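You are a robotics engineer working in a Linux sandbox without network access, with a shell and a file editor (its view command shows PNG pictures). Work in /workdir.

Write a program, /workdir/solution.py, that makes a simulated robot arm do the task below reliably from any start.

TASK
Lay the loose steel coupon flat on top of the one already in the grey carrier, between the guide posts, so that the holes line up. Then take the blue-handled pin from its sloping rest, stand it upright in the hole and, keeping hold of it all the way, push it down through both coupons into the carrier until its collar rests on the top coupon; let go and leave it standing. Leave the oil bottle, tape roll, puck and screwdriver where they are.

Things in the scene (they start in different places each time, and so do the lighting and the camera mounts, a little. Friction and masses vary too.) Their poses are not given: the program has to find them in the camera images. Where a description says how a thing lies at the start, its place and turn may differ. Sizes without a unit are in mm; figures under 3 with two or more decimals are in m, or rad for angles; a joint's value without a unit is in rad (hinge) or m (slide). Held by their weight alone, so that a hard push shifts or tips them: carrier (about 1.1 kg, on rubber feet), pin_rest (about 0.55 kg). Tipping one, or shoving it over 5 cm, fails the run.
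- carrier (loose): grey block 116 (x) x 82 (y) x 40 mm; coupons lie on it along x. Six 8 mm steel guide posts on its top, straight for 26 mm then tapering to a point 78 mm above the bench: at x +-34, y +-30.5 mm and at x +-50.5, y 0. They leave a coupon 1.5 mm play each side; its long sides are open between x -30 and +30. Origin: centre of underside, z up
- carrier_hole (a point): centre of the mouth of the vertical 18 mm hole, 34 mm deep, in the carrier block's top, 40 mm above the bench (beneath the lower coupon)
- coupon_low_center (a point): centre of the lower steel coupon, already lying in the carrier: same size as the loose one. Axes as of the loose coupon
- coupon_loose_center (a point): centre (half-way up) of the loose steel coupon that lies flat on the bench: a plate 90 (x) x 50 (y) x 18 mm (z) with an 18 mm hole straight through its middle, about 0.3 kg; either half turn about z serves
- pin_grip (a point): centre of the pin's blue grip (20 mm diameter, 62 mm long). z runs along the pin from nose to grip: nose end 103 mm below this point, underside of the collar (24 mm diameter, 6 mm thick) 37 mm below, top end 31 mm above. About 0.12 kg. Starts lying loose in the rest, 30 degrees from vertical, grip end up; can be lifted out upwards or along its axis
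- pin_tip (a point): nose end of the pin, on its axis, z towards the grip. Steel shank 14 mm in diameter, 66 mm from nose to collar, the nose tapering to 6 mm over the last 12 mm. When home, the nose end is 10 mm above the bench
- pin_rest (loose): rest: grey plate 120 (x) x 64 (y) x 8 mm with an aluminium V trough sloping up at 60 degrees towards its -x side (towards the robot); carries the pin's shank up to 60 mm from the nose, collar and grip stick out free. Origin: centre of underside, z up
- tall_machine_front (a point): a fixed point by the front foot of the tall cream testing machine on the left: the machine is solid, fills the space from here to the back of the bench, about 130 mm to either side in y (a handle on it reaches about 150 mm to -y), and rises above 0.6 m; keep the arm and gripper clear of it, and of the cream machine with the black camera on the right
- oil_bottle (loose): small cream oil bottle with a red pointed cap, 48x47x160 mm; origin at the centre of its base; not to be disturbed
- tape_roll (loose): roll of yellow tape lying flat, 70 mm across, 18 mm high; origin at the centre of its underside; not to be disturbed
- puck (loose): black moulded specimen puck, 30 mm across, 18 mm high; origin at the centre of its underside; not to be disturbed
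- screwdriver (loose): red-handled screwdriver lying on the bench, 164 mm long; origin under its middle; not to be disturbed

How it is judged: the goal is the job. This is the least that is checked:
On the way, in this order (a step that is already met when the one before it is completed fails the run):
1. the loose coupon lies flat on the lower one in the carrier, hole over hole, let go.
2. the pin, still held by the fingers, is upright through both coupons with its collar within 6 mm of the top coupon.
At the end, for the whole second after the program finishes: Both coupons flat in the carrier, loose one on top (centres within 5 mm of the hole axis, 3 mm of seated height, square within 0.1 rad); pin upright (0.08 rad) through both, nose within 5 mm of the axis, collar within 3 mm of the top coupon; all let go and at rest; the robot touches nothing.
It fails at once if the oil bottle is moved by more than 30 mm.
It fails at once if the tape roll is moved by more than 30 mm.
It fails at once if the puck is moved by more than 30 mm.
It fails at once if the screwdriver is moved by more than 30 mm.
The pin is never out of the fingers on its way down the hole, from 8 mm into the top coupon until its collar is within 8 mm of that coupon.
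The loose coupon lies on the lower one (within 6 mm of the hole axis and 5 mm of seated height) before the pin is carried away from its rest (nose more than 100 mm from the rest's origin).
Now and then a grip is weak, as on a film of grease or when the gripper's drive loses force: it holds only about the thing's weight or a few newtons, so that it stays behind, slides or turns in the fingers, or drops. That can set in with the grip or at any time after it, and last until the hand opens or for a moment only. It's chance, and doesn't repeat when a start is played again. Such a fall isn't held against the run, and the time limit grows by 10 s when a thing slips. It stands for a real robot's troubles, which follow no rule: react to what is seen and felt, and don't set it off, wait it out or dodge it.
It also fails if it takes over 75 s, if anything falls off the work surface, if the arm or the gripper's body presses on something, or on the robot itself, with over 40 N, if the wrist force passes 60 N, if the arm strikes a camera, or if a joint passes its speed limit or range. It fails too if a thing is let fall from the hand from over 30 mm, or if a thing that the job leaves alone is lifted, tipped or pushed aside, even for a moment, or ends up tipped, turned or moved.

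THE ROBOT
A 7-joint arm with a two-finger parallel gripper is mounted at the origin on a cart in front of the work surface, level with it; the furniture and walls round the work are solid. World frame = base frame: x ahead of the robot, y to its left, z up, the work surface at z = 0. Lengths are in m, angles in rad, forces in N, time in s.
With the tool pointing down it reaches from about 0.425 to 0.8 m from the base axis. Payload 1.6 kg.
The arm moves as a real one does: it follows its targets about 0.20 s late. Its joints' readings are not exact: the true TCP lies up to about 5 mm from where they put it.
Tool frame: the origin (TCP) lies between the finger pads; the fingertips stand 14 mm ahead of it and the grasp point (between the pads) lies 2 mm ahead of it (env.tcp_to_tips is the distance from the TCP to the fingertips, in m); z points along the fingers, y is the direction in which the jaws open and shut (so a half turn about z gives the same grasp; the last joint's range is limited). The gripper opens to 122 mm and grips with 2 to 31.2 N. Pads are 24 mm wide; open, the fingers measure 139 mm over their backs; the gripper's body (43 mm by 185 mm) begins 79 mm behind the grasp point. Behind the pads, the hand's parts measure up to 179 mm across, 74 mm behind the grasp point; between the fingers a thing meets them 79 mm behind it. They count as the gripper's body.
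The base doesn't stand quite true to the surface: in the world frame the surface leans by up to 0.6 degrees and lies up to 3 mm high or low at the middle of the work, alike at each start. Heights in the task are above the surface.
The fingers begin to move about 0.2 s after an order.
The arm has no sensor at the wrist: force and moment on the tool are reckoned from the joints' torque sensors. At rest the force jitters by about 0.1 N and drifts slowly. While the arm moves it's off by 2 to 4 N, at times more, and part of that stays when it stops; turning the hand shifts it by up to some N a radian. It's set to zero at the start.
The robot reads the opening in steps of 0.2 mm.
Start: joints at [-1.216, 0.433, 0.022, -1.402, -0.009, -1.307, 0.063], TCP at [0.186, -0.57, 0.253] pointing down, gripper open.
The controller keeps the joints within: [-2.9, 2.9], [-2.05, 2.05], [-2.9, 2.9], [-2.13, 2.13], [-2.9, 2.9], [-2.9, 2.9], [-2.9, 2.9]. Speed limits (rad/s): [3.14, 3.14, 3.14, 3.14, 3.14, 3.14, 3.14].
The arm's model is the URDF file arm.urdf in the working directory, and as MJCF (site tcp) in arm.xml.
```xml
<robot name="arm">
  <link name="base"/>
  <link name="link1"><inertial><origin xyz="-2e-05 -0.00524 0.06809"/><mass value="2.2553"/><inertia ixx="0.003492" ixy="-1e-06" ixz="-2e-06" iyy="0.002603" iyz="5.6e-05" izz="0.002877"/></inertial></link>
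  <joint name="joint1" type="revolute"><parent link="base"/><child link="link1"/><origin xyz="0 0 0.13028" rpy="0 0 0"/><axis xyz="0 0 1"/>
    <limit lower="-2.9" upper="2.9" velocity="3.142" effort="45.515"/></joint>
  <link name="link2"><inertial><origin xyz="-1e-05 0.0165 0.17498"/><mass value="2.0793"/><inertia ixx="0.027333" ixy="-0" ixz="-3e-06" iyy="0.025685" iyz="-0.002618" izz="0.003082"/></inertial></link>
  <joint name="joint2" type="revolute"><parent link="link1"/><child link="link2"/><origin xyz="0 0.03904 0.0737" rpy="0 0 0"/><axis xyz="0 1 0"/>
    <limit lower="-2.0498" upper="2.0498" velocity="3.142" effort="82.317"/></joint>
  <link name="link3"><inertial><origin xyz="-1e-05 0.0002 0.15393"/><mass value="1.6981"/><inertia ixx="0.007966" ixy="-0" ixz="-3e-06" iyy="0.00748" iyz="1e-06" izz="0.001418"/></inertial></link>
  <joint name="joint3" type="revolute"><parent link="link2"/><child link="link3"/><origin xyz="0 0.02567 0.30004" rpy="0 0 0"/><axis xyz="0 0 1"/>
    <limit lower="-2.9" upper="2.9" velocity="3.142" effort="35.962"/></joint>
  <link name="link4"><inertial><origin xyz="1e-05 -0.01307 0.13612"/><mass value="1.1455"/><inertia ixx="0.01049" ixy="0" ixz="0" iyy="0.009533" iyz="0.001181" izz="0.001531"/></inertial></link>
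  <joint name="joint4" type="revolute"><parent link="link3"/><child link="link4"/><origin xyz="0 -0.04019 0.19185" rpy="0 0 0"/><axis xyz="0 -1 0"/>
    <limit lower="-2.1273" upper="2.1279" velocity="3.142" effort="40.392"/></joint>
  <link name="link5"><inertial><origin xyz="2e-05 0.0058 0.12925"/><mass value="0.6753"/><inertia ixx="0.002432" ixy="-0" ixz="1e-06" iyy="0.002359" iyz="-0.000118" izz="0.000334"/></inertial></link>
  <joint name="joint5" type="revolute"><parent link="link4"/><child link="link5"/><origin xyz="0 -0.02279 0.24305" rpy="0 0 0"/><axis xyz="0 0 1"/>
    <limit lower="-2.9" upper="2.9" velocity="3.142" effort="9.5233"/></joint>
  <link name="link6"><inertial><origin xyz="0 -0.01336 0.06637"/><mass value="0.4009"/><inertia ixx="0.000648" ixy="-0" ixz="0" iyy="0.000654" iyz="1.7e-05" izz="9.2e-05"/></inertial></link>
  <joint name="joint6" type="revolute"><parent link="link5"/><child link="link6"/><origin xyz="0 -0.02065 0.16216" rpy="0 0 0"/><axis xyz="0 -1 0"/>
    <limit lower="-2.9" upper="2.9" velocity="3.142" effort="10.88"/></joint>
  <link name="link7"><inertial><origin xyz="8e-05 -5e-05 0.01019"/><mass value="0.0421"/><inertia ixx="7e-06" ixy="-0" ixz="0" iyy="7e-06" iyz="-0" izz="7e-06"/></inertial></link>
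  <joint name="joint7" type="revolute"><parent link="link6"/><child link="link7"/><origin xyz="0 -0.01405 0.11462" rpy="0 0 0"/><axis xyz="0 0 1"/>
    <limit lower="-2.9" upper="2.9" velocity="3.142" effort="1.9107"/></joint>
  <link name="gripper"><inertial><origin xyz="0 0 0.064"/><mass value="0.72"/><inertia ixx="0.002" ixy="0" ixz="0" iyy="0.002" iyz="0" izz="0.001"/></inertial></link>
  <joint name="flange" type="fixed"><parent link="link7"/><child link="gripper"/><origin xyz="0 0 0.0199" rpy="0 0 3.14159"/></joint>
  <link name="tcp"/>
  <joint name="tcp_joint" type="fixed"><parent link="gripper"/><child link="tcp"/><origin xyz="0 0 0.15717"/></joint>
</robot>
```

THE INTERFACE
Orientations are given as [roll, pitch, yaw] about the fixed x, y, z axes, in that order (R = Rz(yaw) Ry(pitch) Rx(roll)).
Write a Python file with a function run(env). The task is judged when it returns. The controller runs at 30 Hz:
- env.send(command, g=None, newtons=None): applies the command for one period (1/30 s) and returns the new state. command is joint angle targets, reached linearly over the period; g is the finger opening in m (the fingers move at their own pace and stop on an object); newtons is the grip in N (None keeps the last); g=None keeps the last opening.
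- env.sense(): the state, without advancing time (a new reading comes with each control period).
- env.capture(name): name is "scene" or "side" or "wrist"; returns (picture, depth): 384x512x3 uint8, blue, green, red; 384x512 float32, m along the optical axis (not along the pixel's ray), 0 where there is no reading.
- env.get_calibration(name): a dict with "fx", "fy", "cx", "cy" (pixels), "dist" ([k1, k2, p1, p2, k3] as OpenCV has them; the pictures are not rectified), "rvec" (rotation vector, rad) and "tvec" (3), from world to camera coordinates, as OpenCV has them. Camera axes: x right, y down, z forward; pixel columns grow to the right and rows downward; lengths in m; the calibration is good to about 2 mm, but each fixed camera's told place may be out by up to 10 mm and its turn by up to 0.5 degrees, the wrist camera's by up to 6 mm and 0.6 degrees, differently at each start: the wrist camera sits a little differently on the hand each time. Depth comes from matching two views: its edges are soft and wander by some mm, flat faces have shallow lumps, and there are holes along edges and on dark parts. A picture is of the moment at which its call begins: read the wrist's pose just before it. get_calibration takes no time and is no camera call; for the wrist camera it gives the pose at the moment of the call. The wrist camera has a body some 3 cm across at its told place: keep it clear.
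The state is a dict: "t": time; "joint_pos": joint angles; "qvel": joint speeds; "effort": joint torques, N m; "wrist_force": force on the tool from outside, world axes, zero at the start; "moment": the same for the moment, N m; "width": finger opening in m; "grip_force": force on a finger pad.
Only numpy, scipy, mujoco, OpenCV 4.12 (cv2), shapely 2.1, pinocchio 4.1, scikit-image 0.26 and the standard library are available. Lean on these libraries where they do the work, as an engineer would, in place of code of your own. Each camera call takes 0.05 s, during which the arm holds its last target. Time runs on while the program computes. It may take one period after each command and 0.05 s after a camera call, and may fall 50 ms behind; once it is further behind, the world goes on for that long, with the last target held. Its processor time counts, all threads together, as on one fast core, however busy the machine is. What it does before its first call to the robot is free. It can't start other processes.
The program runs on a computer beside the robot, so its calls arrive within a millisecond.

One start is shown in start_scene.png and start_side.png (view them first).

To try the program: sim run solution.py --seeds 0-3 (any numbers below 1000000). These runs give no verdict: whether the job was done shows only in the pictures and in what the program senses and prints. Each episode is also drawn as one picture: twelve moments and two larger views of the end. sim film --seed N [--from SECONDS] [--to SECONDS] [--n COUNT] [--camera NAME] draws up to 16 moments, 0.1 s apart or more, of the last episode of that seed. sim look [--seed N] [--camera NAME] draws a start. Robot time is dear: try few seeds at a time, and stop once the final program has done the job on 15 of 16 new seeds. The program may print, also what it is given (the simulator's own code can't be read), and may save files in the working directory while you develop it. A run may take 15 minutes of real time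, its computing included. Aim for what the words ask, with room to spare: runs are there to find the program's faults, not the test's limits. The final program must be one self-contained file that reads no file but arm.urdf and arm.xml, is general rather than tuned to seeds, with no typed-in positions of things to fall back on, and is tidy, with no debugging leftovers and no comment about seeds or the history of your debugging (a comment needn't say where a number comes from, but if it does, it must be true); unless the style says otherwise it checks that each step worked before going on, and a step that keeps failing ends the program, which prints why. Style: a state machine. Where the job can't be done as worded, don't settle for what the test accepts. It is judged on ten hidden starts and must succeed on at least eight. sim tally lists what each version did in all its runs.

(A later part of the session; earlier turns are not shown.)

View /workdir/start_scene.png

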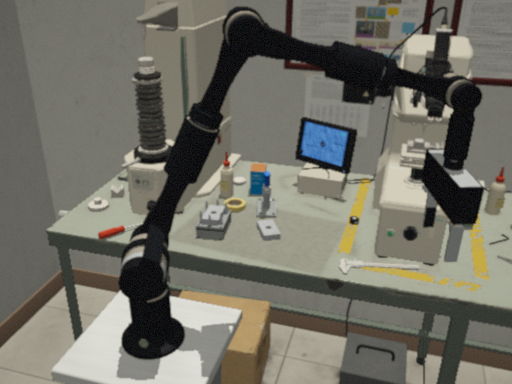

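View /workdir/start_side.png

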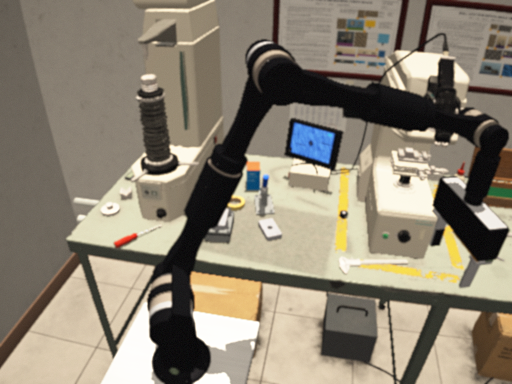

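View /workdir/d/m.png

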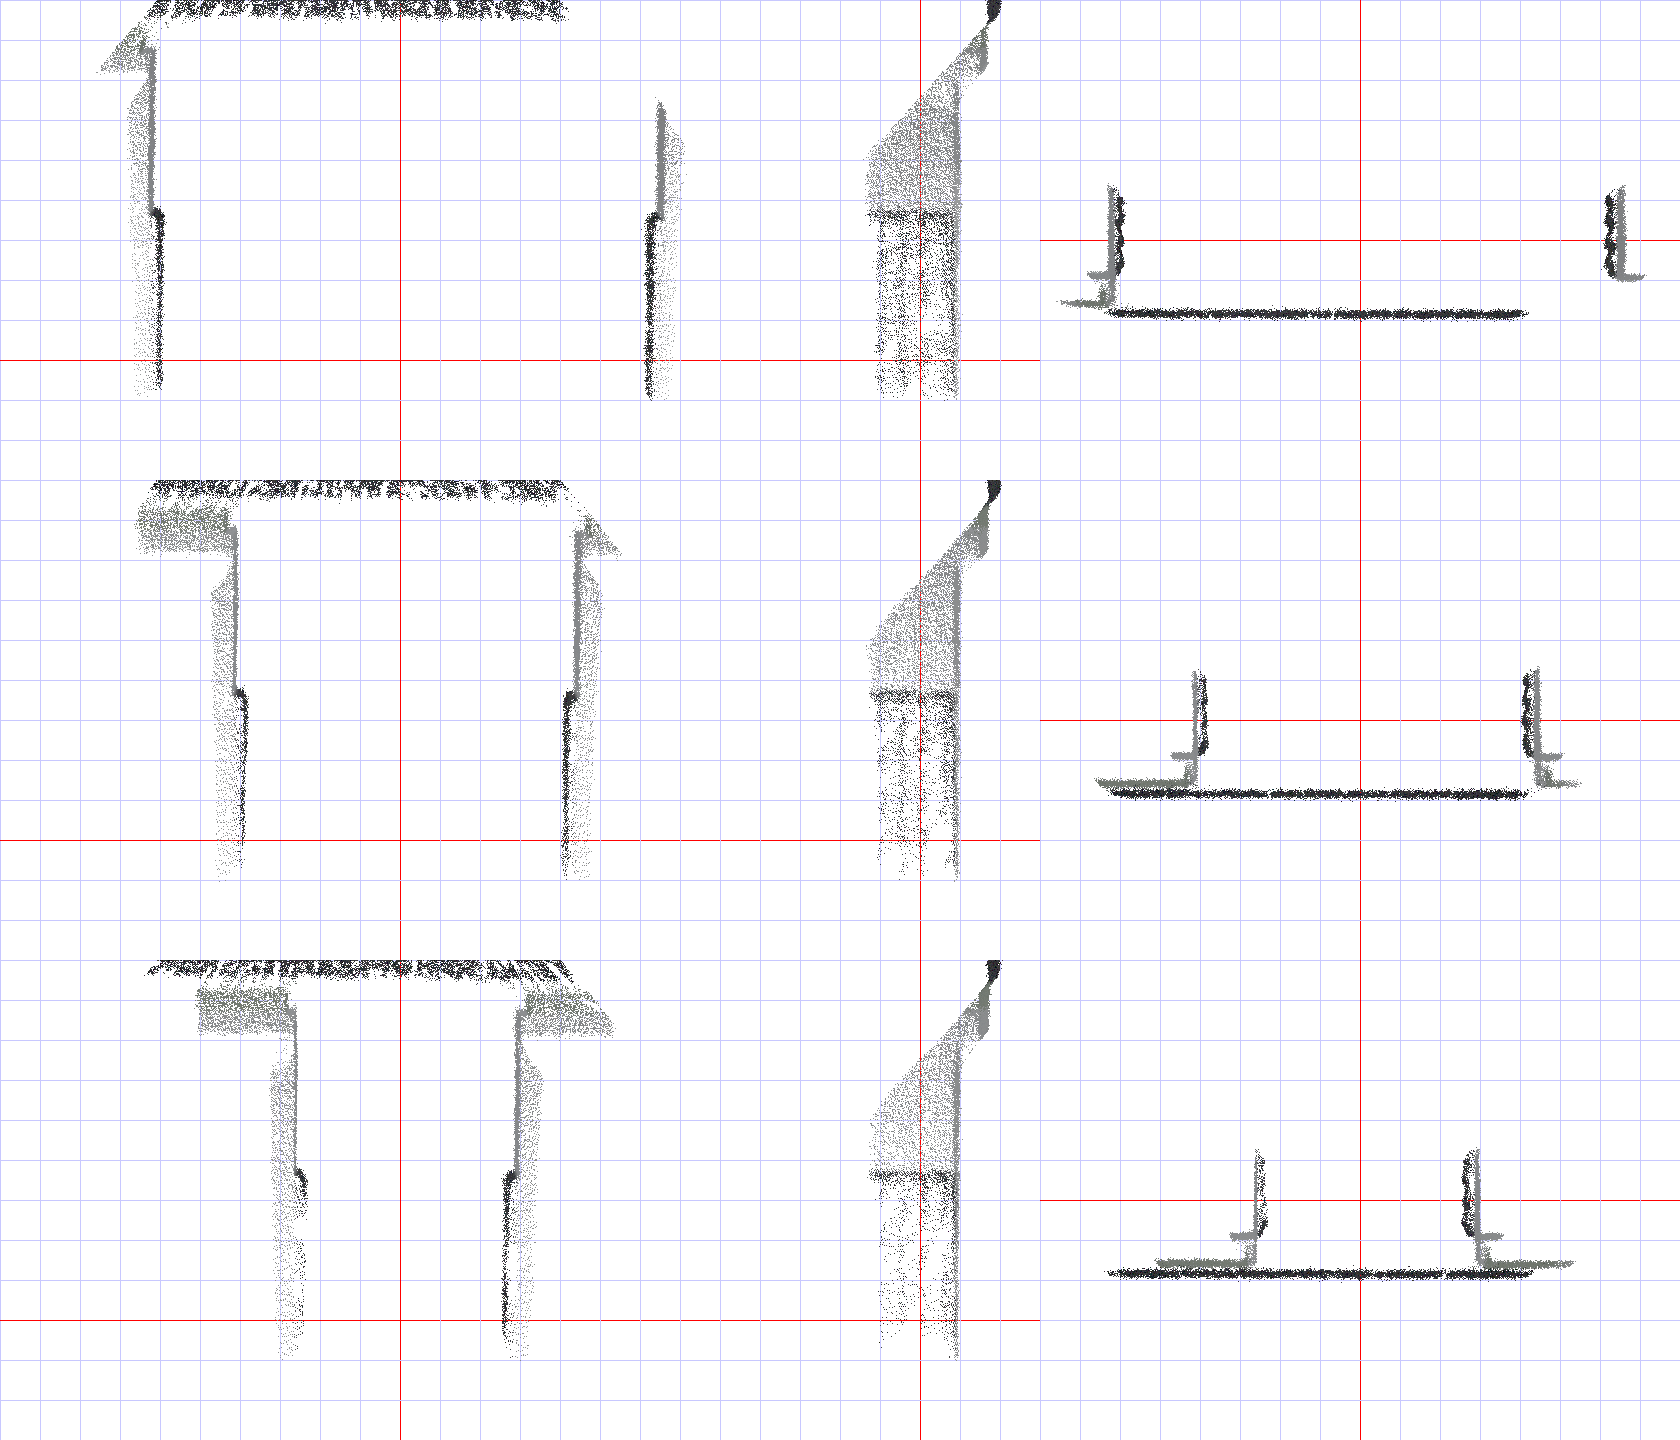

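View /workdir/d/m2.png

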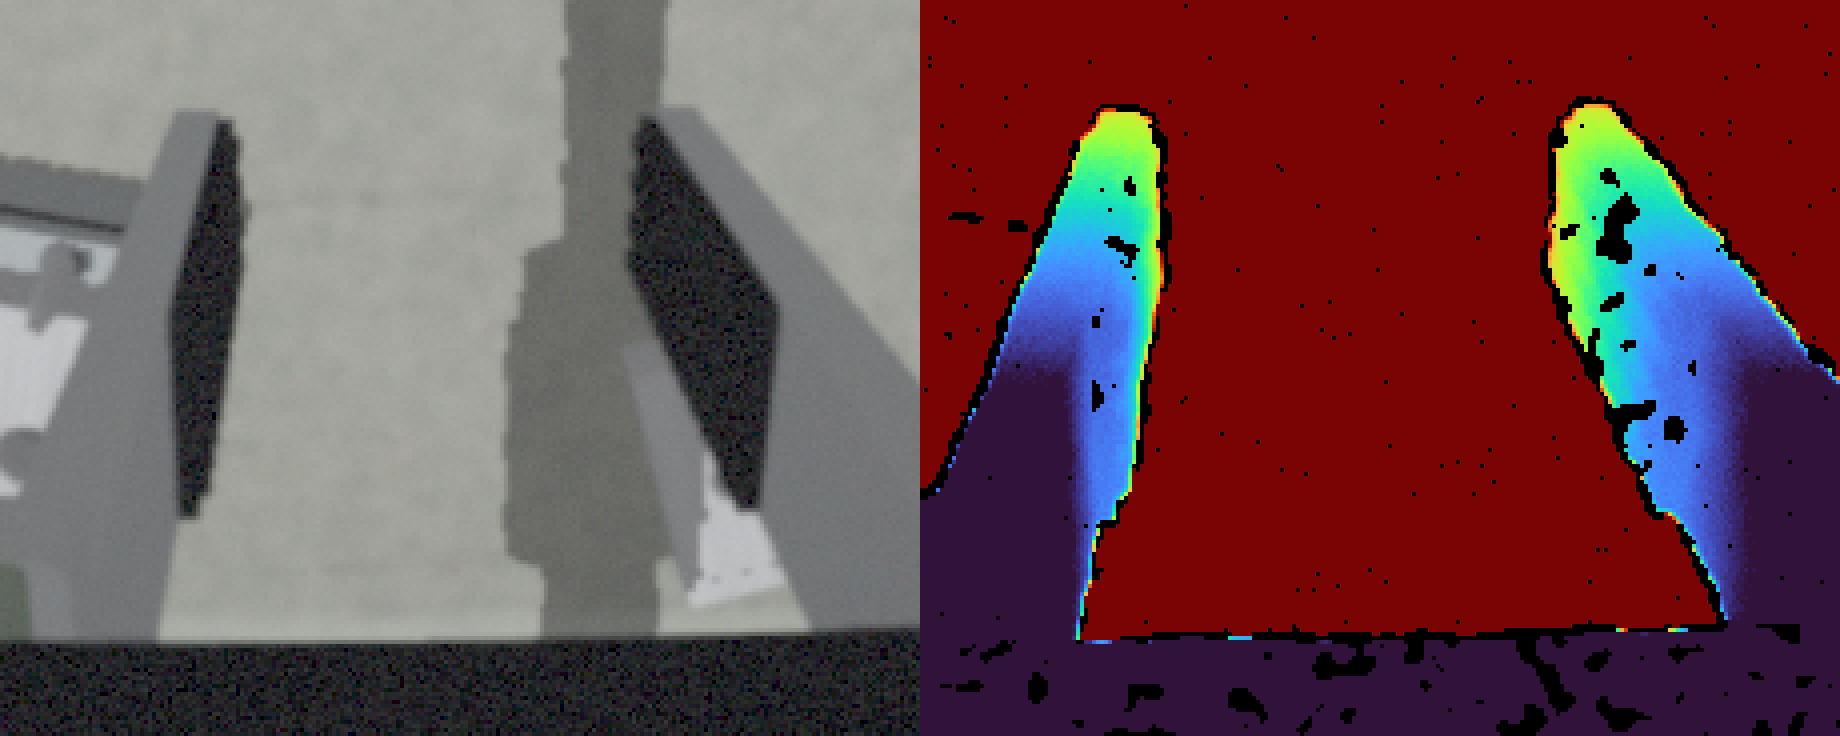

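```bash
cd /workdir; cat > solution.py <<'E'
"""Stack the loose coupon in the carrier, then pin the two coupons together.

The parts are found by fitting their known shapes to the wrist camera's depth, after
that camera's place has been corrected against the fingers it sees.  A state machine
(class Job) handles both parts with the same steps: grasp, lift, carry, align, lower,
release, check.  A step that goes wrong leads to a fresh look at the bench.

Poses are 4x4 matrices in the world frame; lengths are in m and angles in rad.
"""
import itertools
from collections import Counter, deque
from enum import Enum, auto

import cv2
import mujoco
import numpy as np
from scipy.optimize import least_squares
from scipy.spatial import cKDTree
from scipy.spatial.transform import Rotation

MM = 1e-3
PERIOD = 1 / 30
UP = np.array([0.0, 0.0, 1.0])

# The parts.  The pin's frame is at the centre of its grip, z away from the nose.
COUPON_SIZE = np.array([90, 50, 18]) * MM
CARRIER_SIZE = np.array([116, 82, 40]) * MM
POST_TOP = 78 * MM
PIN_GRIP = (10 * MM, -31 * MM, 31 * MM)         # radius, lower z, upper z
PIN_COLLAR = (12 * MM, -37 * MM, -31 * MM)
PIN_SHANK = (7 * MM, -91 * MM, -37 * MM)
PIN_NOSE = np.array([0, 0, -103 * MM])

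# The hand, in the tool frame.
FINGER_HALF_WIDTH = 12 * MM
FINGER_THICKNESS = 8.5 * MM
FINGER_TIP = 14 * MM
FINGER_ROOT = -72 * MM
PAD_ROOT = -36 * MM
FULL_OPENING = 122 * MM
GRIP_FORCE = 30.0

# Rises in wrist force that stop a move.
BUMP_FORCE = 20.0
BLOCK_FORCE = 12.0
SEAT_FORCE = 6.0

MAX_FAILURES = 4                                # of one step, for one part


class Setback(Exception):
    """A step did not work; the message says why."""


# ---------------------------------------------------------------- geometry

def pose(rotation=np.eye(3), position=(0, 0, 0)):
    result = np.eye(4)
    result[:3, :3], result[:3, 3] = rotation, position
    return result


def turn(axis, angle):
    return pose(Rotation.from_euler(axis, angle).as_matrix())


def offset(x=0.0, y=0.0, z=0.0):
    return pose(position=(x, y, z))


def shifted(frame, shift):
    return pose(frame[:3, :3], frame[:3, 3] + shift)


def inverse(frame):
    return pose(frame[:3, :3].T, -frame[:3, :3].T @ frame[:3, 3])


def apply(frame, points):
    return points @ frame[:3, :3].T + frame[:3, 3]


def unit(vector):
    return vector / np.linalg.norm(vector)


def angle_between(a, b):
    return np.arccos(np.clip(a @ b, -1, 1))


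def rotation_between(a, b):
    """World rotation vector that takes frame a's axes to frame b's."""
    return cv2.Rodrigues(b[:3, :3] @ a[:3, :3].T)[0].ravel()


def distance(a, b):
    return np.linalg.norm(a[:3, 3] - b[:3, 3])


def frame_along(z_axis, position, x_hint=(1.0, 0.0, 0.0)):
    """Frame with the given z axis, and its x axis as near to the hint as can be."""
    y_axis = np.cross(z_axis, x_hint)
    if np.linalg.norm(y_axis) < 0.1:
        y_axis = np.cross(z_axis, np.roll(x_hint, 1))
    y_axis = unit(y_axis)
    return pose(np.column_stack([np.cross(y_axis, z_axis), y_axis, z_axis]), position)


def tool_down(position, yaw=0.0, tilt=0.0):
    """Tool pose pointing down, the camera towards yaw; tilt swings the tips that way."""
    return offset(*position) @ turn("z", yaw) @ turn("y", -tilt) @ turn("x", np.pi)


def box_distance(points, half_size):
    """Signed distance to a box (or rectangle) centred on the origin."""
    beyond = np.abs(points) - half_size
    return np.linalg.norm(np.maximum(beyond, 0), axis=-1) + np.minimum(beyond.max(axis=-1), 0)


def cylinders_distance(radial, axial, cylinders):
    """Signed distance to a stack of coaxial cylinders."""
    return np.min([box_distance(np.stack([radial, axial - (low + high) / 2], axis=-1),
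                                (radius, (high - low) / 2))
                   for radius, low, high in cylinders], axis=0)


def thinned(points, count):
    return points[::max(1, len(points) // count)].astype(float)


def fit_plane(points, towards):
    """Frame on the plane through most of the points, its z axis facing a given point."""
    points = kept = thinned(points, 2000)
    for _ in range(4):
        centre = kept.mean(axis=0)
        normal = np.linalg.eigh(np.cov(kept.T))[1][:, 0]
        error = np.abs((points - centre) @ normal)
        kept = points[error <= 3.5 * np.median(error)]
    return frame_along(normal * np.sign(normal @ (towards - centre)), centre)


def hand_boxes(opening):
    """(centre, half size) of the two fingers and the gripper's body."""
    finger = np.array([FINGER_HALF_WIDTH, FINGER_THICKNESS / 2, (FINGER_TIP - FINGER_ROOT) / 2])
    centre = np.array([0, opening / 2 + finger[1], (FINGER_TIP + FINGER_ROOT) / 2])
    body = np.array([21.5, 92.5, 42.5]) * MM
    return [(centre, finger), (centre * (1, -1, 1), finger),
            (np.array([0, 0, FINGER_ROOT - body[2]]), body)]


# ---------------------------------------------------------------- the arm

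class Kinematics:
    """The arm's model.  The third joint is kept at zero, with the elbow up."""

    def __init__(self):
        self.model = mujoco.MjModel.from_xml_path("arm.xml")
        self.data = mujoco.MjData(self.model)
        self.limits = self.model.jnt_range[:, 1] - 0.03
        self.limits[5] = 2.3                    # keeps the hand off the forearm
        self.forward(np.zeros(7))
        heights = np.append(self.data.xpos[[2, 4, 6], 2], self.data.site_xpos[0, 2])
        self.shoulder = heights[0] * UP
        self.upper_arm, self.forearm, self.hand = np.diff(heights)

    def forward(self, joints):
        self.data.qpos[:] = joints
        mujoco.mj_kinematics(self.model, self.data)
        return pose(self.data.site_xmat[0].reshape(3, 3), self.data.site_xpos[0])

    def skeleton(self, joints):
        """Points along the links, from the shoulder to the flange."""
        self.forward(joints)
        origins = self.data.xpos[2:]
        return np.linspace(origins[:-1], origins[1:], 7).reshape(-1, 3)

    def solve(self, tool, joints=None):
        """Joint angles for a tool pose, or None if it is out of reach."""
        joints = self._estimate(tool) if joints is None else joints.copy()
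        jacobian = np.vstack([np.zeros((6, 7)), np.eye(7)[2]])
        for _ in range(20):
            now = self.forward(joints)
            error = np.concatenate([tool[:3, 3] - now[:3, 3], rotation_between(now, tool),
                                    [-joints[2]]])
            if np.abs(error).max() < 2e-5:
                return joints if np.all(np.abs(joints) < self.limits) else None
            mujoco.mj_comPos(self.model, self.data)
            mujoco.mj_jacSite(self.model, self.data, jacobian[:3], jacobian[3:6], 0)
            step = np.linalg.solve(jacobian.T @ jacobian + 1e-6 * np.eye(7), jacobian.T @ error)
            joints += step * min(1.0, 0.3 / np.abs(step).max())
        return None

    def _estimate(self, tool):
        """Closed-form joint angles that leave out the links' sideways offsets."""
        reach = tool[:3, 3] - self.hand * tool[:3, 2] - self.shoulder
        a, b = self.upper_arm, self.forearm
        bend = np.arccos(np.clip((reach @ reach - a * a - b * b) / (2 * a * b), -1, 0.98))
        bearing = np.arctan2(reach[1], reach[0])
        lean = angle_between(unit(reach), UP) - np.arctan2(b * np.sin(bend), a + b * np.cos(bend))
        wrist = inverse(turn("z", bearing) @ turn("y", lean + bend)) @ tool @ turn("z", np.pi)
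        roll, pitch, spin = Rotation.from_matrix(wrist[:3, :3]).as_euler("ZYZ")
        return np.array([bearing, lean, 0.0, -bend, roll, -pitch, spin])


def ramped(duration, ramp):
    """Progress from 0 to 1, per period, of a move that takes `duration` at full speed."""
    cruise = np.ones(max(1, int(np.ceil(duration / PERIOD))))
    speed = np.convolve(cruise, np.hanning(int(ramp / PERIOD) + 2)[1:-1])
    return np.cumsum(speed) / speed.sum()


class Arm:
    """Moves the arm and the fingers, watching the wrist force and the grip all along."""

    def __init__(self, env):
        self.env = env
        self.kinematics = Kinematics()
        self.state = env.sense()
        self.target = np.array(self.state["joint_pos"])
        self.forces = deque([self.state["wrist_force"]], maxlen=4)
        self.held_width = None

    @property
    def tool(self):
        """The commanded tool pose."""
        return self.kinematics.forward(self.target)

    @property
    def width(self):
        return self.state["width"]

    def tick(self, opening=None, newtons=None):
        self.state = self.env.send(self.target, opening, newtons)
        self.forces.append(self.state["wrist_force"])
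        if self.held_width is not None and self.width < self.held_width - 4 * MM:
            self.held_width = None
            self.halt()
            raise Setback("it slipped out of the fingers")

    def halt(self):
        """Stop where the arm really is, giving up what it lags behind its target."""
        self.target = np.array(self.state["joint_pos"])
        for _ in range(4):
            self.tick()

    def lag(self):
        return distance(self.kinematics.forward(self.state["joint_pos"]), self.tool)

    def _arrival(self):
        """Repeat the target until the arm has come to rest."""
        for count in range(24):
            if count >= 6 and np.abs(self.state["qvel"]).max() < 0.02 and self.lag() < MM:
                return
            yield self.target

    def follow(self, targets, force_limit, settle=True):
        """Send joint targets; False if the force rose past the limit and stopped the arm."""
        baseline = np.mean(self.forces, axis=0)
        for target in itertools.chain(targets, self._arrival() if settle else ()):
            self.target = target
            self.tick()
            if np.linalg.norm(self.forces[-1] - baseline) > force_limit:
                self.halt()
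                return False
        return True

    def sweep(self, route):
        """Move through free space by way of a list of joint positions."""
        for goal in route:
            start = self.target
            length = distance(self.tool, self.kinematics.forward(goal))
            duration = max(np.abs(goal - start).max() / 1.5, length / 0.4)
            targets = (start + (goal - start) * s for s in ramped(duration, 0.45))
            if not self.follow(targets, BUMP_FORCE, settle=goal is route[-1]):
                raise Setback("the arm bumped into something")

    def line(self, goal, speed, force_limit=BLOCK_FORCE, settle=True):
        """Move the tool in a straight line; False if contact stopped it."""
        start = self.tool
        rotation = rotation_between(start, goal)
        duration = max(distance(start, goal) / speed, np.linalg.norm(rotation) / 0.7)

        def targets():
            for s in ramped(duration, 0.25):
                tool = pose(cv2.Rodrigues(rotation * s)[0] @ start[:3, :3],
                            (1 - s) * start[:3, 3] + s * goal[:3, 3])
                joints = self.kinematics.solve(tool, self.target)
                if joints is None or np.abs(joints - self.target).max() > 2.5 * PERIOD:
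                    raise Setback("a straight move leaves the arm's reach")
                yield joints

        return self.follow(targets(), force_limit, settle)

    def order_opening(self, opening):
        self.held_width = None
        self.tick(min(opening, FULL_OPENING), GRIP_FORCE)

    def move_fingers(self, opening):
        """Order an opening and wait until the fingers have stopped."""
        self.order_opening(opening)
        widths = deque(maxlen=4)
        for count in range(60):
            self.tick()
            widths.append(self.width)
            if count >= 11 and np.ptp(widths) < 0.3 * MM:
                return


# ---------------------------------------------------------------- the cameras

def pixel_rays(calibration, shape):
    """Ray through each pixel, scaled to unit depth."""
    matrix = np.array([[calibration["fx"], 0, calibration["cx"]],
                       [0, calibration["fy"], calibration["cy"]], [0, 0, 1]])
    pixels = np.indices(shape, dtype=np.float32)[::-1].reshape(2, -1).T
    ideal = cv2.undistortPoints(pixels[:, None], matrix, np.asarray(calibration["dist"]))
    return np.dstack([ideal.reshape(*shape, 2), np.ones(shape, np.float32)])


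def told_pose(calibration):
    rotation = cv2.Rodrigues(np.asarray(calibration["rvec"], dtype=float))[0]
    return inverse(pose(rotation, calibration["tvec"]))


def grown(mask, size):
    return cv2.dilate(mask.astype(np.uint8), np.ones((size, size), np.uint8)) > 0


def blobs(mask, min_pixels):
    """Masks of the connected regions that are large enough."""
    _, labels, stats, _ = cv2.connectedComponentsWithStats(mask.astype(np.uint8))
    return [labels == label for label in np.flatnonzero(stats[:, cv2.CC_STAT_AREA] >= min_pixels)
            if label > 0]


class View:
    """One picture, as a point cloud in the world frame."""

    def __init__(self, picture, depth, rays, camera):
        self.picture, self.rays, self.camera = picture, rays, camera
        self.eye = camera[:3, 3]
        self.depth = cv2.medianBlur(depth, 3)
        self.valid = self.depth > 0
        self.points = cv2.transform(rays * self.depth[..., None], camera[:3])
        spread = cv2.morphologyEx(self.depth, cv2.MORPH_GRADIENT, np.ones((3, 3), np.uint8))
        self.solid = self.valid & (spread < 0.035 * self.depth)     # away from soft edges

    def local(self, frame):
        return cv2.transform(self.points, inverse(frame)[:3])

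    def rise(self, plane):
        """Height of every point above a frame's xy plane."""
        return cv2.transform(self.points, inverse(plane)[2:3])

    def covers(self, points):
        """Which of the points lie in the field of view."""
        local = apply(inverse(self.camera), points)
        half_view = np.abs([self.rays[len(self.rays) // 2, 0, 0], self.rays[0, 0, 1]])
        return np.all(np.abs(local[:, :2]) < 0.9 * half_view * local[:, 2:], axis=1)


class WristView(View):
    """A view that also knows the bench and the hand in it."""

    def __init__(self, picture, depth, rays, tool, mount, opening):
        super().__init__(picture, depth, rays, tool @ mount)
        self.tool = tool
        low = self.solid & (np.abs(self.points[..., 2]) < 12 * MM)
        self.bench = fit_plane(self.points[low], self.eye) if low.sum() > 2000 else np.eye(4)
        x, y, z = cv2.split(self.local(tool))
        fingers = ((np.abs(x) < FINGER_HALF_WIDTH + 4 * MM) & (z < FINGER_TIP + 4 * MM)
                   & (np.abs(np.abs(y) - opening / 2 - FINGER_THICKNESS / 2)
                      < FINGER_THICKNESS / 2 + 2.5 * MM))
        hand = fingers | (z < FINGER_ROOT + 8 * MM)
        self.things = self.solid & ~hand & (self.rise(self.bench) > 5 * MM)
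        self.hsv = cv2.cvtColor(cv2.blur(picture, (3, 3)), cv2.COLOR_BGR2HSV)


class Cameras:
    def __init__(self, env, kinematics):
        self.env, self.kinematics = env, kinematics
        self.rays = {name: pixel_rays(env.get_calibration(name), (384, 512))
                     for name in ("scene", "side", "wrist")}
        tool = kinematics.forward(env.sense()["joint_pos"])
        self.mount = inverse(tool) @ told_pose(env.get_calibration("wrist"))

    def wrist(self):
        state = self.env.sense()
        picture, depth = self.env.capture("wrist")
        return WristView(picture, depth, self.rays["wrist"],
                         self.kinematics.forward(state["joint_pos"]), self.mount, state["width"])

    def surroundings(self):
        """What the fixed cameras see standing above the bench, less the robot itself."""
        joints = self.env.sense()["joint_pos"]
        views = [View(*self.env.capture(name), self.rays[name],
                      told_pose(self.env.get_calibration(name))) for name in ("scene", "side")]
        points = np.vstack([view.points[view.solid & (view.points[..., 2] > 0.05)]
                            for view in views])
        points = voxels(points[np.linalg.norm(points[:, :2], axis=1) < 1.0], 15 * MM, 3)
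        to_links = cKDTree(self.kinematics.skeleton(joints)).query(points)[0]
        local = apply(inverse(self.kinematics.forward(joints)), points)
        to_hand = box_distance(local - (0.03, 0, -0.07), (0.055, 0.095, 0.09))
        return points[(to_links > 0.13) & (to_hand > 0.06)]

    def correct_mount(self):
        """Shift the wrist camera's told place until the open fingers lie where they must."""
        view = self.wrist()
        points = view.local(view.tool)[view.solid]
        shade = view.hsv[..., 2][view.solid]
        near = box_distance(points - (0, 0, -0.025), (0.022, 0.08, 0.04)) < 0
        points, shade = points[near], shade[near]
        if min((points[:, 1] > 0).sum(), (points[:, 1] < 0).sum()) < 500:
            raise Setback("the wrist camera does not see the fingers")
        shift = np.zeros(3)
        for _ in range(3):
            x, y, z = (points + shift).T
            front = np.percentile(x, 90)
            inner = (x < front - 4 * MM) & (x > front - 19 * MM)
            pad = inner & (z > PAD_ROOT + 8 * MM)
            shift[1] -= (np.median(y[pad & (y > 0)]) + np.median(y[pad & (y < 0)])) / 2
            edge = ((np.abs(y) > np.median(np.abs(y[pad])) + 4.5 * MM) & (z > PAD_ROOT)
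                    & (z < 5 * MM))
            shift[0] += FINGER_HALF_WIDTH - np.median(x[edge])
            # The black pad's root is where the inner face turns from light to dark.
            light, dark = np.median(shade[inner & (z < PAD_ROOT - 8 * MM)]), np.median(shade[pad])
            darker = shade[inner] < (light + dark) / 2
            shift[2] += PAD_ROOT - np.quantile(z[inner], 1 - darker.mean())
        if not np.linalg.norm(shift) < 12 * MM:
            raise Setback("the fingers are not where the wrist camera should see them")
        self.mount = shifted(self.mount, shift)


def voxels(points, size, min_count):
    """One point for each cube that holds enough of them."""
    cells = np.floor(points / size).astype(np.int64) @ np.array([1, 1 << 20, 1 << 40])
    _, first, counts = np.unique(cells, return_index=True, return_counts=True)
    return points[first[counts >= min_count]].astype(float)


# ---------------------------------------------------------------- finding the parts

def plane_tolerance(view, plane):
    return 0.6 * MM + 0.004 * np.linalg.norm(plane[:3, 3] - view.eye)


def outline(view, plane, mask):
    """A flat region's border in its plane, and which of it is not hidden behind anything."""
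    contours = cv2.findContours(mask.astype(np.uint8), cv2.RETR_EXTERNAL, cv2.CHAIN_APPROX_NONE)[0]
    columns, rows = max(contours, key=len)[:, 0].T
    cover = (view.valid & (view.rise(plane) > 4 * MM)) | ~grown(view.valid, 3)
    cover[[0, -1]] = cover[:, [0, -1]] = True
    camera = inverse(plane) @ view.camera
    rays = view.rays[rows, columns] @ camera[:3, :3].T
    border = camera[:2, 3] - rays[:, :2] * (camera[2, 3] / rays[:, 2:])
    return border, ~grown(cover, 9)[rows, columns]


def fit_rectangle(border, free, size):
    """In-plane pose of a rectangle of known size that matches a border, or None."""
    edge, half = border[free], np.asarray(size) / 2
    centre, extent, degrees = cv2.minAreaRect(border.astype(np.float32))
    if len(edge) < 40 or np.any(np.sort(extent) > np.sort(size) + 12 * MM):
        return None

    def local(values, points):
        c, s = np.cos(values[2]), np.sin(values[2])
        return (points - values[:2]) @ np.array([[c, -s], [s, c]])

    def error(values):
        return (box_distance(local(values, edge), half) + values[3]) / MM

    yaw = np.radians(degrees) + (0 if extent[0] > extent[1] else np.pi / 2)
    fit = least_squares(error, [*centre, yaw, 0.5 * MM], loss="soft_l1", f_scale=0.5,
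                        x_scale=[MM, MM, 0.02, MM], max_nfev=25)
    values = fit.x
    placed = local(values, edge)
    sides = np.array([[np.sum(np.abs(sign * placed[:, axis] + values[3] - half[axis]) < 1.5 * MM)
                       for sign in (1, -1)] for axis in (0, 1)]) >= 12
    if sides.sum() < 3 or abs(values[3]) > 3 * MM or np.mean(np.abs(fit.fun) < 2) < 0.8:
        return None
    return offset(*values[:2]) @ turn("z", values[2])


def flat_faces(view, mask):
    """(plane, mask) of each flat grey face within a mask."""
    smooth = cv2.blur(view.points, (5, 5))
    normals = np.cross(cv2.Sobel(smooth, -1, 1, 0), cv2.Sobel(smooth, -1, 0, 1))
    normals /= np.linalg.norm(normals, axis=2, keepdims=True) + 1e-12
    flat = np.linalg.norm(cv2.blur(normals, (5, 5)), axis=2) > 0.99
    for seed in blobs(flat & mask & (view.hsv[..., 1] < 70), 120):
        plane = fit_plane(view.points[seed], view.eye)
        level = view.valid & (np.abs(view.rise(plane)) < plane_tolerance(view, plane))
        level = cv2.morphologyEx(level.astype(np.uint8), cv2.MORPH_OPEN, np.ones((5, 5), np.uint8))
        labels = cv2.connectedComponents(level)[1]
        label = np.bincount(labels[seed]).argmax()
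        if label > 0:
            yield plane, labels == label


def find_coupons(view, around=None, any_face=False):
    """Poses of the coupons in view, z on the upper side; narrow faces count if any_face."""
    mask = view.things
    if around is not None:
        mask = mask & (np.linalg.norm(view.points - around.astype(np.float32), axis=2) < 0.09)
    length, width, thickness = COUPON_SIZE
    faces = [((length, width), offset(z=-thickness / 2))]
    if any_face:
        faces += [((length, thickness), offset(z=-width / 2) @ turn("x", np.pi / 2)),
                  ((width, thickness), offset(z=-length / 2) @ turn("xz", [np.pi / 2] * 2)
                   @ turn("z", 0) if False else
                   offset(z=-length / 2) @ pose(np.array([[0, 1, 0], [0, 0, 1], [1, 0, 0]])))]
    borders = [(plane, *outline(view, plane, face)) for plane, face in flat_faces(view, mask)]
    found = []
    for (size, to_centre), (plane, border, free) in itertools.product(faces, borders):
        rectangle = fit_rectangle(border, free, size)
        if rectangle is not None:
            coupon = plane @ rectangle @ to_centre
            found.append(coupon if coupon[2, 2] >= 0 else coupon @ turn("x", np.pi))
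    return found


def find_carrier(view, guess):
    """The carrier's pose from the outline of its block's top, or None."""
    top = frame_along(view.bench[:3, 2], guess[:3, 3], guess[:3, 0]) @ offset(z=CARRIER_SIZE[2])
    local = view.local(top)
    inside = view.valid & (box_distance(local[..., :2], CARRIER_SIZE[:2] / 2) < 15 * MM)
    rim = inside & view.solid & (np.abs(local[..., 2]) < 7 * MM)
    if rim.sum() < 200:
        return None
    level = np.median(local[..., 2][rim])
    top = top @ offset(z=level)
    block = inside & (local[..., 2] > level - plane_tolerance(view, top))
    rectangle = fit_rectangle(*outline(view, top, block), CARRIER_SIZE[:2])
    return None if rectangle is None else top @ rectangle @ offset(z=-CARRIER_SIZE[2])


def blue_grips(view):
    """Points of each patch that has the colour and size of the pin's grip."""
    hue, saturation, value = cv2.split(view.hsv)
    blue = view.things & (hue >= 106) & (hue <= 125) & (saturation > 130) & (value > 15)
    patches = [view.points[blob & blue] for blob in blobs(grown(blue, 5), 100)]
    patches = [points for points in patches if len(points) > 50]
    return sorted((points for points in patches if np.percentile(
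        np.linalg.norm(points - points.mean(axis=0), axis=1), 95) < 42 * MM), key=len, reverse=True)


def pin_distance(pin, points, cylinders=(PIN_GRIP, PIN_COLLAR, PIN_SHANK)):
    local = apply(inverse(pin), points)
    return cylinders_distance(np.hypot(local[:, 0], local[:, 1]), local[:, 2], cylinders)


def fit_pin(guess, groups):
    """Refine a pin pose on (points, cylinders) groups; returns it and the mean misfit."""
    def moved(values):
        return guess @ pose(cv2.Rodrigues(np.append(values[3:], 0))[0], values[:3])

    def error(values):
        pin = moved(values)
        return np.concatenate([pin_distance(pin, *group) for group in groups]) / MM

    fit = least_squares(lambda values: np.append(error(values), 20 * values[2]), np.zeros(5),
                        loss="soft_l1", f_scale=0.5, x_scale=[MM, MM, MM, 0.03, 0.03], max_nfev=20)
    return moved(fit.x), np.abs(fit.fun).mean() * MM


def find_pin(view, around):
    """Pose of the pin whose grip is near a point, or None."""
    grips = [points for points in blue_grips(view)
             if np.linalg.norm(points.mean(axis=0) - around) < 0.08]
    if not grips:
        return None
    grip = thinned(grips[0], 250)
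    centre = grip.mean(axis=0)
    axis = np.linalg.eigh(np.cov(grip.T))[1][:, 2]
    sight = unit(view.eye - centre)
    axis *= np.sign(axis @ sight)
    along = (grip - centre) @ axis
    centre = (centre + axis * (np.percentile(along, 99) - PIN_GRIP[2])
              - 7 * MM * unit(sight - axis * (axis @ sight)))
    pin, misfit = fit_pin(frame_along(axis, centre), [(grip, [PIN_GRIP])])
    if misfit > 1.2 * MM:
        return None

    # The nose is at the end where steel is seen; that steel then sharpens the fit.
    others = view.points[view.things & (view.hsv[..., 1] < 90)]
    others = thinned(others[np.linalg.norm(others - pin[:3, 3], axis=1) < 0.1], 4000)
    steel_parts = [PIN_COLLAR, PIN_SHANK]

    def steel_on(candidate, tolerance):
        return others[np.abs(pin_distance(candidate, others, steel_parts)) < tolerance]

    pin = max((pin, pin @ turn("x", np.pi)),
              key=lambda candidate: len(steel_on(candidate, 4 * MM)) + 10 * candidate[2, 2])
    for tolerance in (3 * MM, 1.5 * MM):
        steel = steel_on(pin, tolerance)
        if len(steel) > 20:
            pin = fit_pin(pin, [(grip, [PIN_GRIP]), (thinned(steel, 150), steel_parts)])[0]
    return pin
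E
python - <<'E'
s=open('/workdir/solution.py').read()
s=s.replace('''offset(z=-length / 2) @ turn("xz", [np.pi / 2] * 2)
                   @ turn("z", 0) if False else
                   offset(z=-length / 2) @ pose(np.array([[0, 1, 0], [0, 0, 1], [1, 0, 0]])))]''','''offset(z=-length / 2) @ pose(np.eye(3)[[1, 2, 0]]))]''')
open('/workdir/solution.py','w').write(s)
E
cat > t1.py <<'E'
from solution import *
import pickle,time
np.set_printoptions(precision=4,suppress=True,linewidth=160)
log,shots=pickle.load(open('d/p1.pkl','rb'))
class E:
    k=0
    def sense(s):return shots[s.k][1]
    def get_calibration(s,n):return shots[s.k][2]
    def capture(s,n):return shots[s.k][3]
e=E();K=Kinematics();C=Cameras(e,K);m0=C.mount.copy()
for e.k in (1,2,4,5,8,0):
    C.mount=m0;C.correct_mount();print((C.mount-m0)[:3,3]*1e3)
def f(T):return 'None' if T is None else '%s yaw %.2f z %s'%((T[:3,3]*1e3).round(1),np.degrees(np.arctan2(T[1,0],T[0,0]))%180,T[:3,2].round(3))
for e.k in range(15):
    t=time.process_time();v=C.wrist();t1=time.process_time();cs=find_coupons(v);t2=time.process_time()
    print(e.k,'t',round(t1-t,3),round(t2-t1,3))
    for c in cs:
        print('  coupon',f(c))
        if c[2,3]>.04:print('  carrier',f(find_carrier(v,c@offset(z=-.049))))
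    for g in blue_grips(v):
        t=time.process_time();p=find_pin(v,g.mean(0));print('  blue',len(g),g.mean(0),f(p),round(time.process_time()-t,3))
e.k=9;v=C.wrist();print(v.hsv[188,268],v.hsv[175,270],v.hsv[115,160],v.hsv[95,165]);e.k=10;v=C.wrist();print(v.hsv[140,265],v.hsv[175,262])
for T in (tool_down((.5,-.1,.02),.3),tool_down((.5,-.1,.12),-1.5,-.8),tool_down((.6,-.1,.12),2.6,0)):print(K._estimate(T),K.solve(T))
E
python t1.py
```

```text
[ 2.9128 -1.2663  0.9411]
[ 2.9114 -1.2819  0.8144]
[ 2.956  -1.1696  0.9708]
[ 2.8239 -1.2238  0.8402]
[ 2.779  -1.2368  0.8283]
[ 2.87   -1.1996  0.9608]
0 t 0.006 0.055
  coupon [484.5  -4.7  52.2] yaw 162.73 z [ 0.007 -0.011  1.   ]
  carrier None
  coupon [ 424.8 -210.9   10. ] yaw 10.49 z [ 0.006 -0.015  1.   ]
  blue 386 [ 0.6453 -0.114   0.1466] [ 629.5 -115.2  126.6] yaw 167.33 z [0.857 0.009 0.516] 0.018
1 t 0.006 0.046
  coupon [484.5  -4.9  52.2] yaw 163.08 z [ 0.006 -0.009  1.   ]
  carrier None
  coupon [ 424.6 -211.    10.1] yaw 10.55 z [ 0.006 -0.01   1.   ]
  blue 361 [ 0.6452 -0.1141  0.1462] [ 634.9 -100.3  127.6] yaw 24.64 z [ 0.622 -0.637  0.455] 0.019
2 t 0.006 0.049
  coupon [ 423.5 -211.9   10.6] yaw 10.32 z [ 0.007 -0.012  1.   ]
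3 t 0.006 0.03
  coupon [ 424.  -212.3   10.7] yaw 10.39 z [ 0.009 -0.01   1.   ]
4 t 0.007 0.049
  coupon [484.5  -5.1  52.3] yaw 163.50 z [ 0.006 -0.009  1.   ]
  carrier None
  coupon [ 424.4 -211.     9.9] yaw 10.23 z [ 0.006 -0.016  1.   ]
5 t 0.006 0.067
  coupon [ 425.4 -211.2    9.2] yaw 10.60 z [ 0.002 -0.01   1.   ]
  coupon [485.3  -5.3  51.6] yaw 163.38 z [ 0.    -0.013  1.   ]
  carrier None
6 t 0.007 0.055
  coupon [485.1  -5.6  51.7] yaw 163.59 z [ 0.004 -0.012  1.   ]
  carrier None
7 t 0.006 0.058
  coupon [484.6  -5.   51.6] yaw 163.21 z [ 0.009 -0.011  1.   ]
  carrier None
8 t 0.005 0.063
  blue 414 [ 0.646  -0.1149  0.1469] [ 635.7 -101.1  128.4] yaw 25.09 z [ 0.618 -0.638  0.459] 0.018
9 t 0.006 0.063
  blue 690 [ 0.6463 -0.1154  0.1468] [ 667.7 -126.1  148.3] yaw 45.05 z [ 0.799 -0.431  0.419] 0.017
10 t 0.006 0.053
  coupon [485.1  -5.7  53.1] yaw 164.20 z [ 0.008 -0.006  1.   ]
  carrier None
  coupon [ 425.7 -211.4   10.9] yaw 10.09 z [ 0.003 -0.015  1.   ]
  blue 1397 [ 0.6599 -0.118   0.1328] [ 659.  -118.4  120. ] yaw 5.40 z [-0.49   0.121  0.863] 0.019
11 t 0.005 0.048
  coupon [ 425.7 -211.7   10.9] yaw 9.91 z [ 0.008 -0.015  1.   ]
  blue 1417 [ 0.6596 -0.1181  0.1333] [ 659.1 -118.3  120.1] yaw 5.90 z [-0.491  0.12   0.863] 0.02
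12 t 0.005 0.067
  blue 1409 [ 0.6597 -0.118   0.1332] [ 659.  -118.4  120.1] yaw 5.87 z [-0.493  0.117  0.862] 0.02
13 t 0.006 0.054
  blue 1436 [ 0.6598 -0.1179  0.1331] [ 659.1 -118.2  120. ] yaw 5.73 z [-0.493  0.113  0.863] 0.026
14 t 0.007 0.072
  coupon [484.8  -5.9  53.1] yaw 163.68 z [ 0.008 -0.011  1.   ]
  carrier None
  blue 1358 [ 0.6599 -0.118   0.1327] [ 659.1 -118.4  119.9] yaw 5.46 z [-0.492  0.114  0.863] 0.023
[111 219 149] [111 216 124] [104 219  63] [104 230  62]
[111 223 110] [111 219  70]
[-0.1974  0.5415  0.     -1.9151 -0.     -0.685  -0.4974] [-0.1327  0.5401  0.     -1.918   0.     -0.6836 -0.4327]
[-0.5402  0.6539  0.     -1.6502  0.6376 -1.4096  0.6644] [-0.4973  0.6519 -0.     -1.6006  0.6569 -1.431   0.7221]
[-0.1651  0.5598  0.     -1.5533  0.     -1.0286 -2.7651] [-0.1109  0.5582  0.     -1.556   0.     -1.0274 -2.7109]
```

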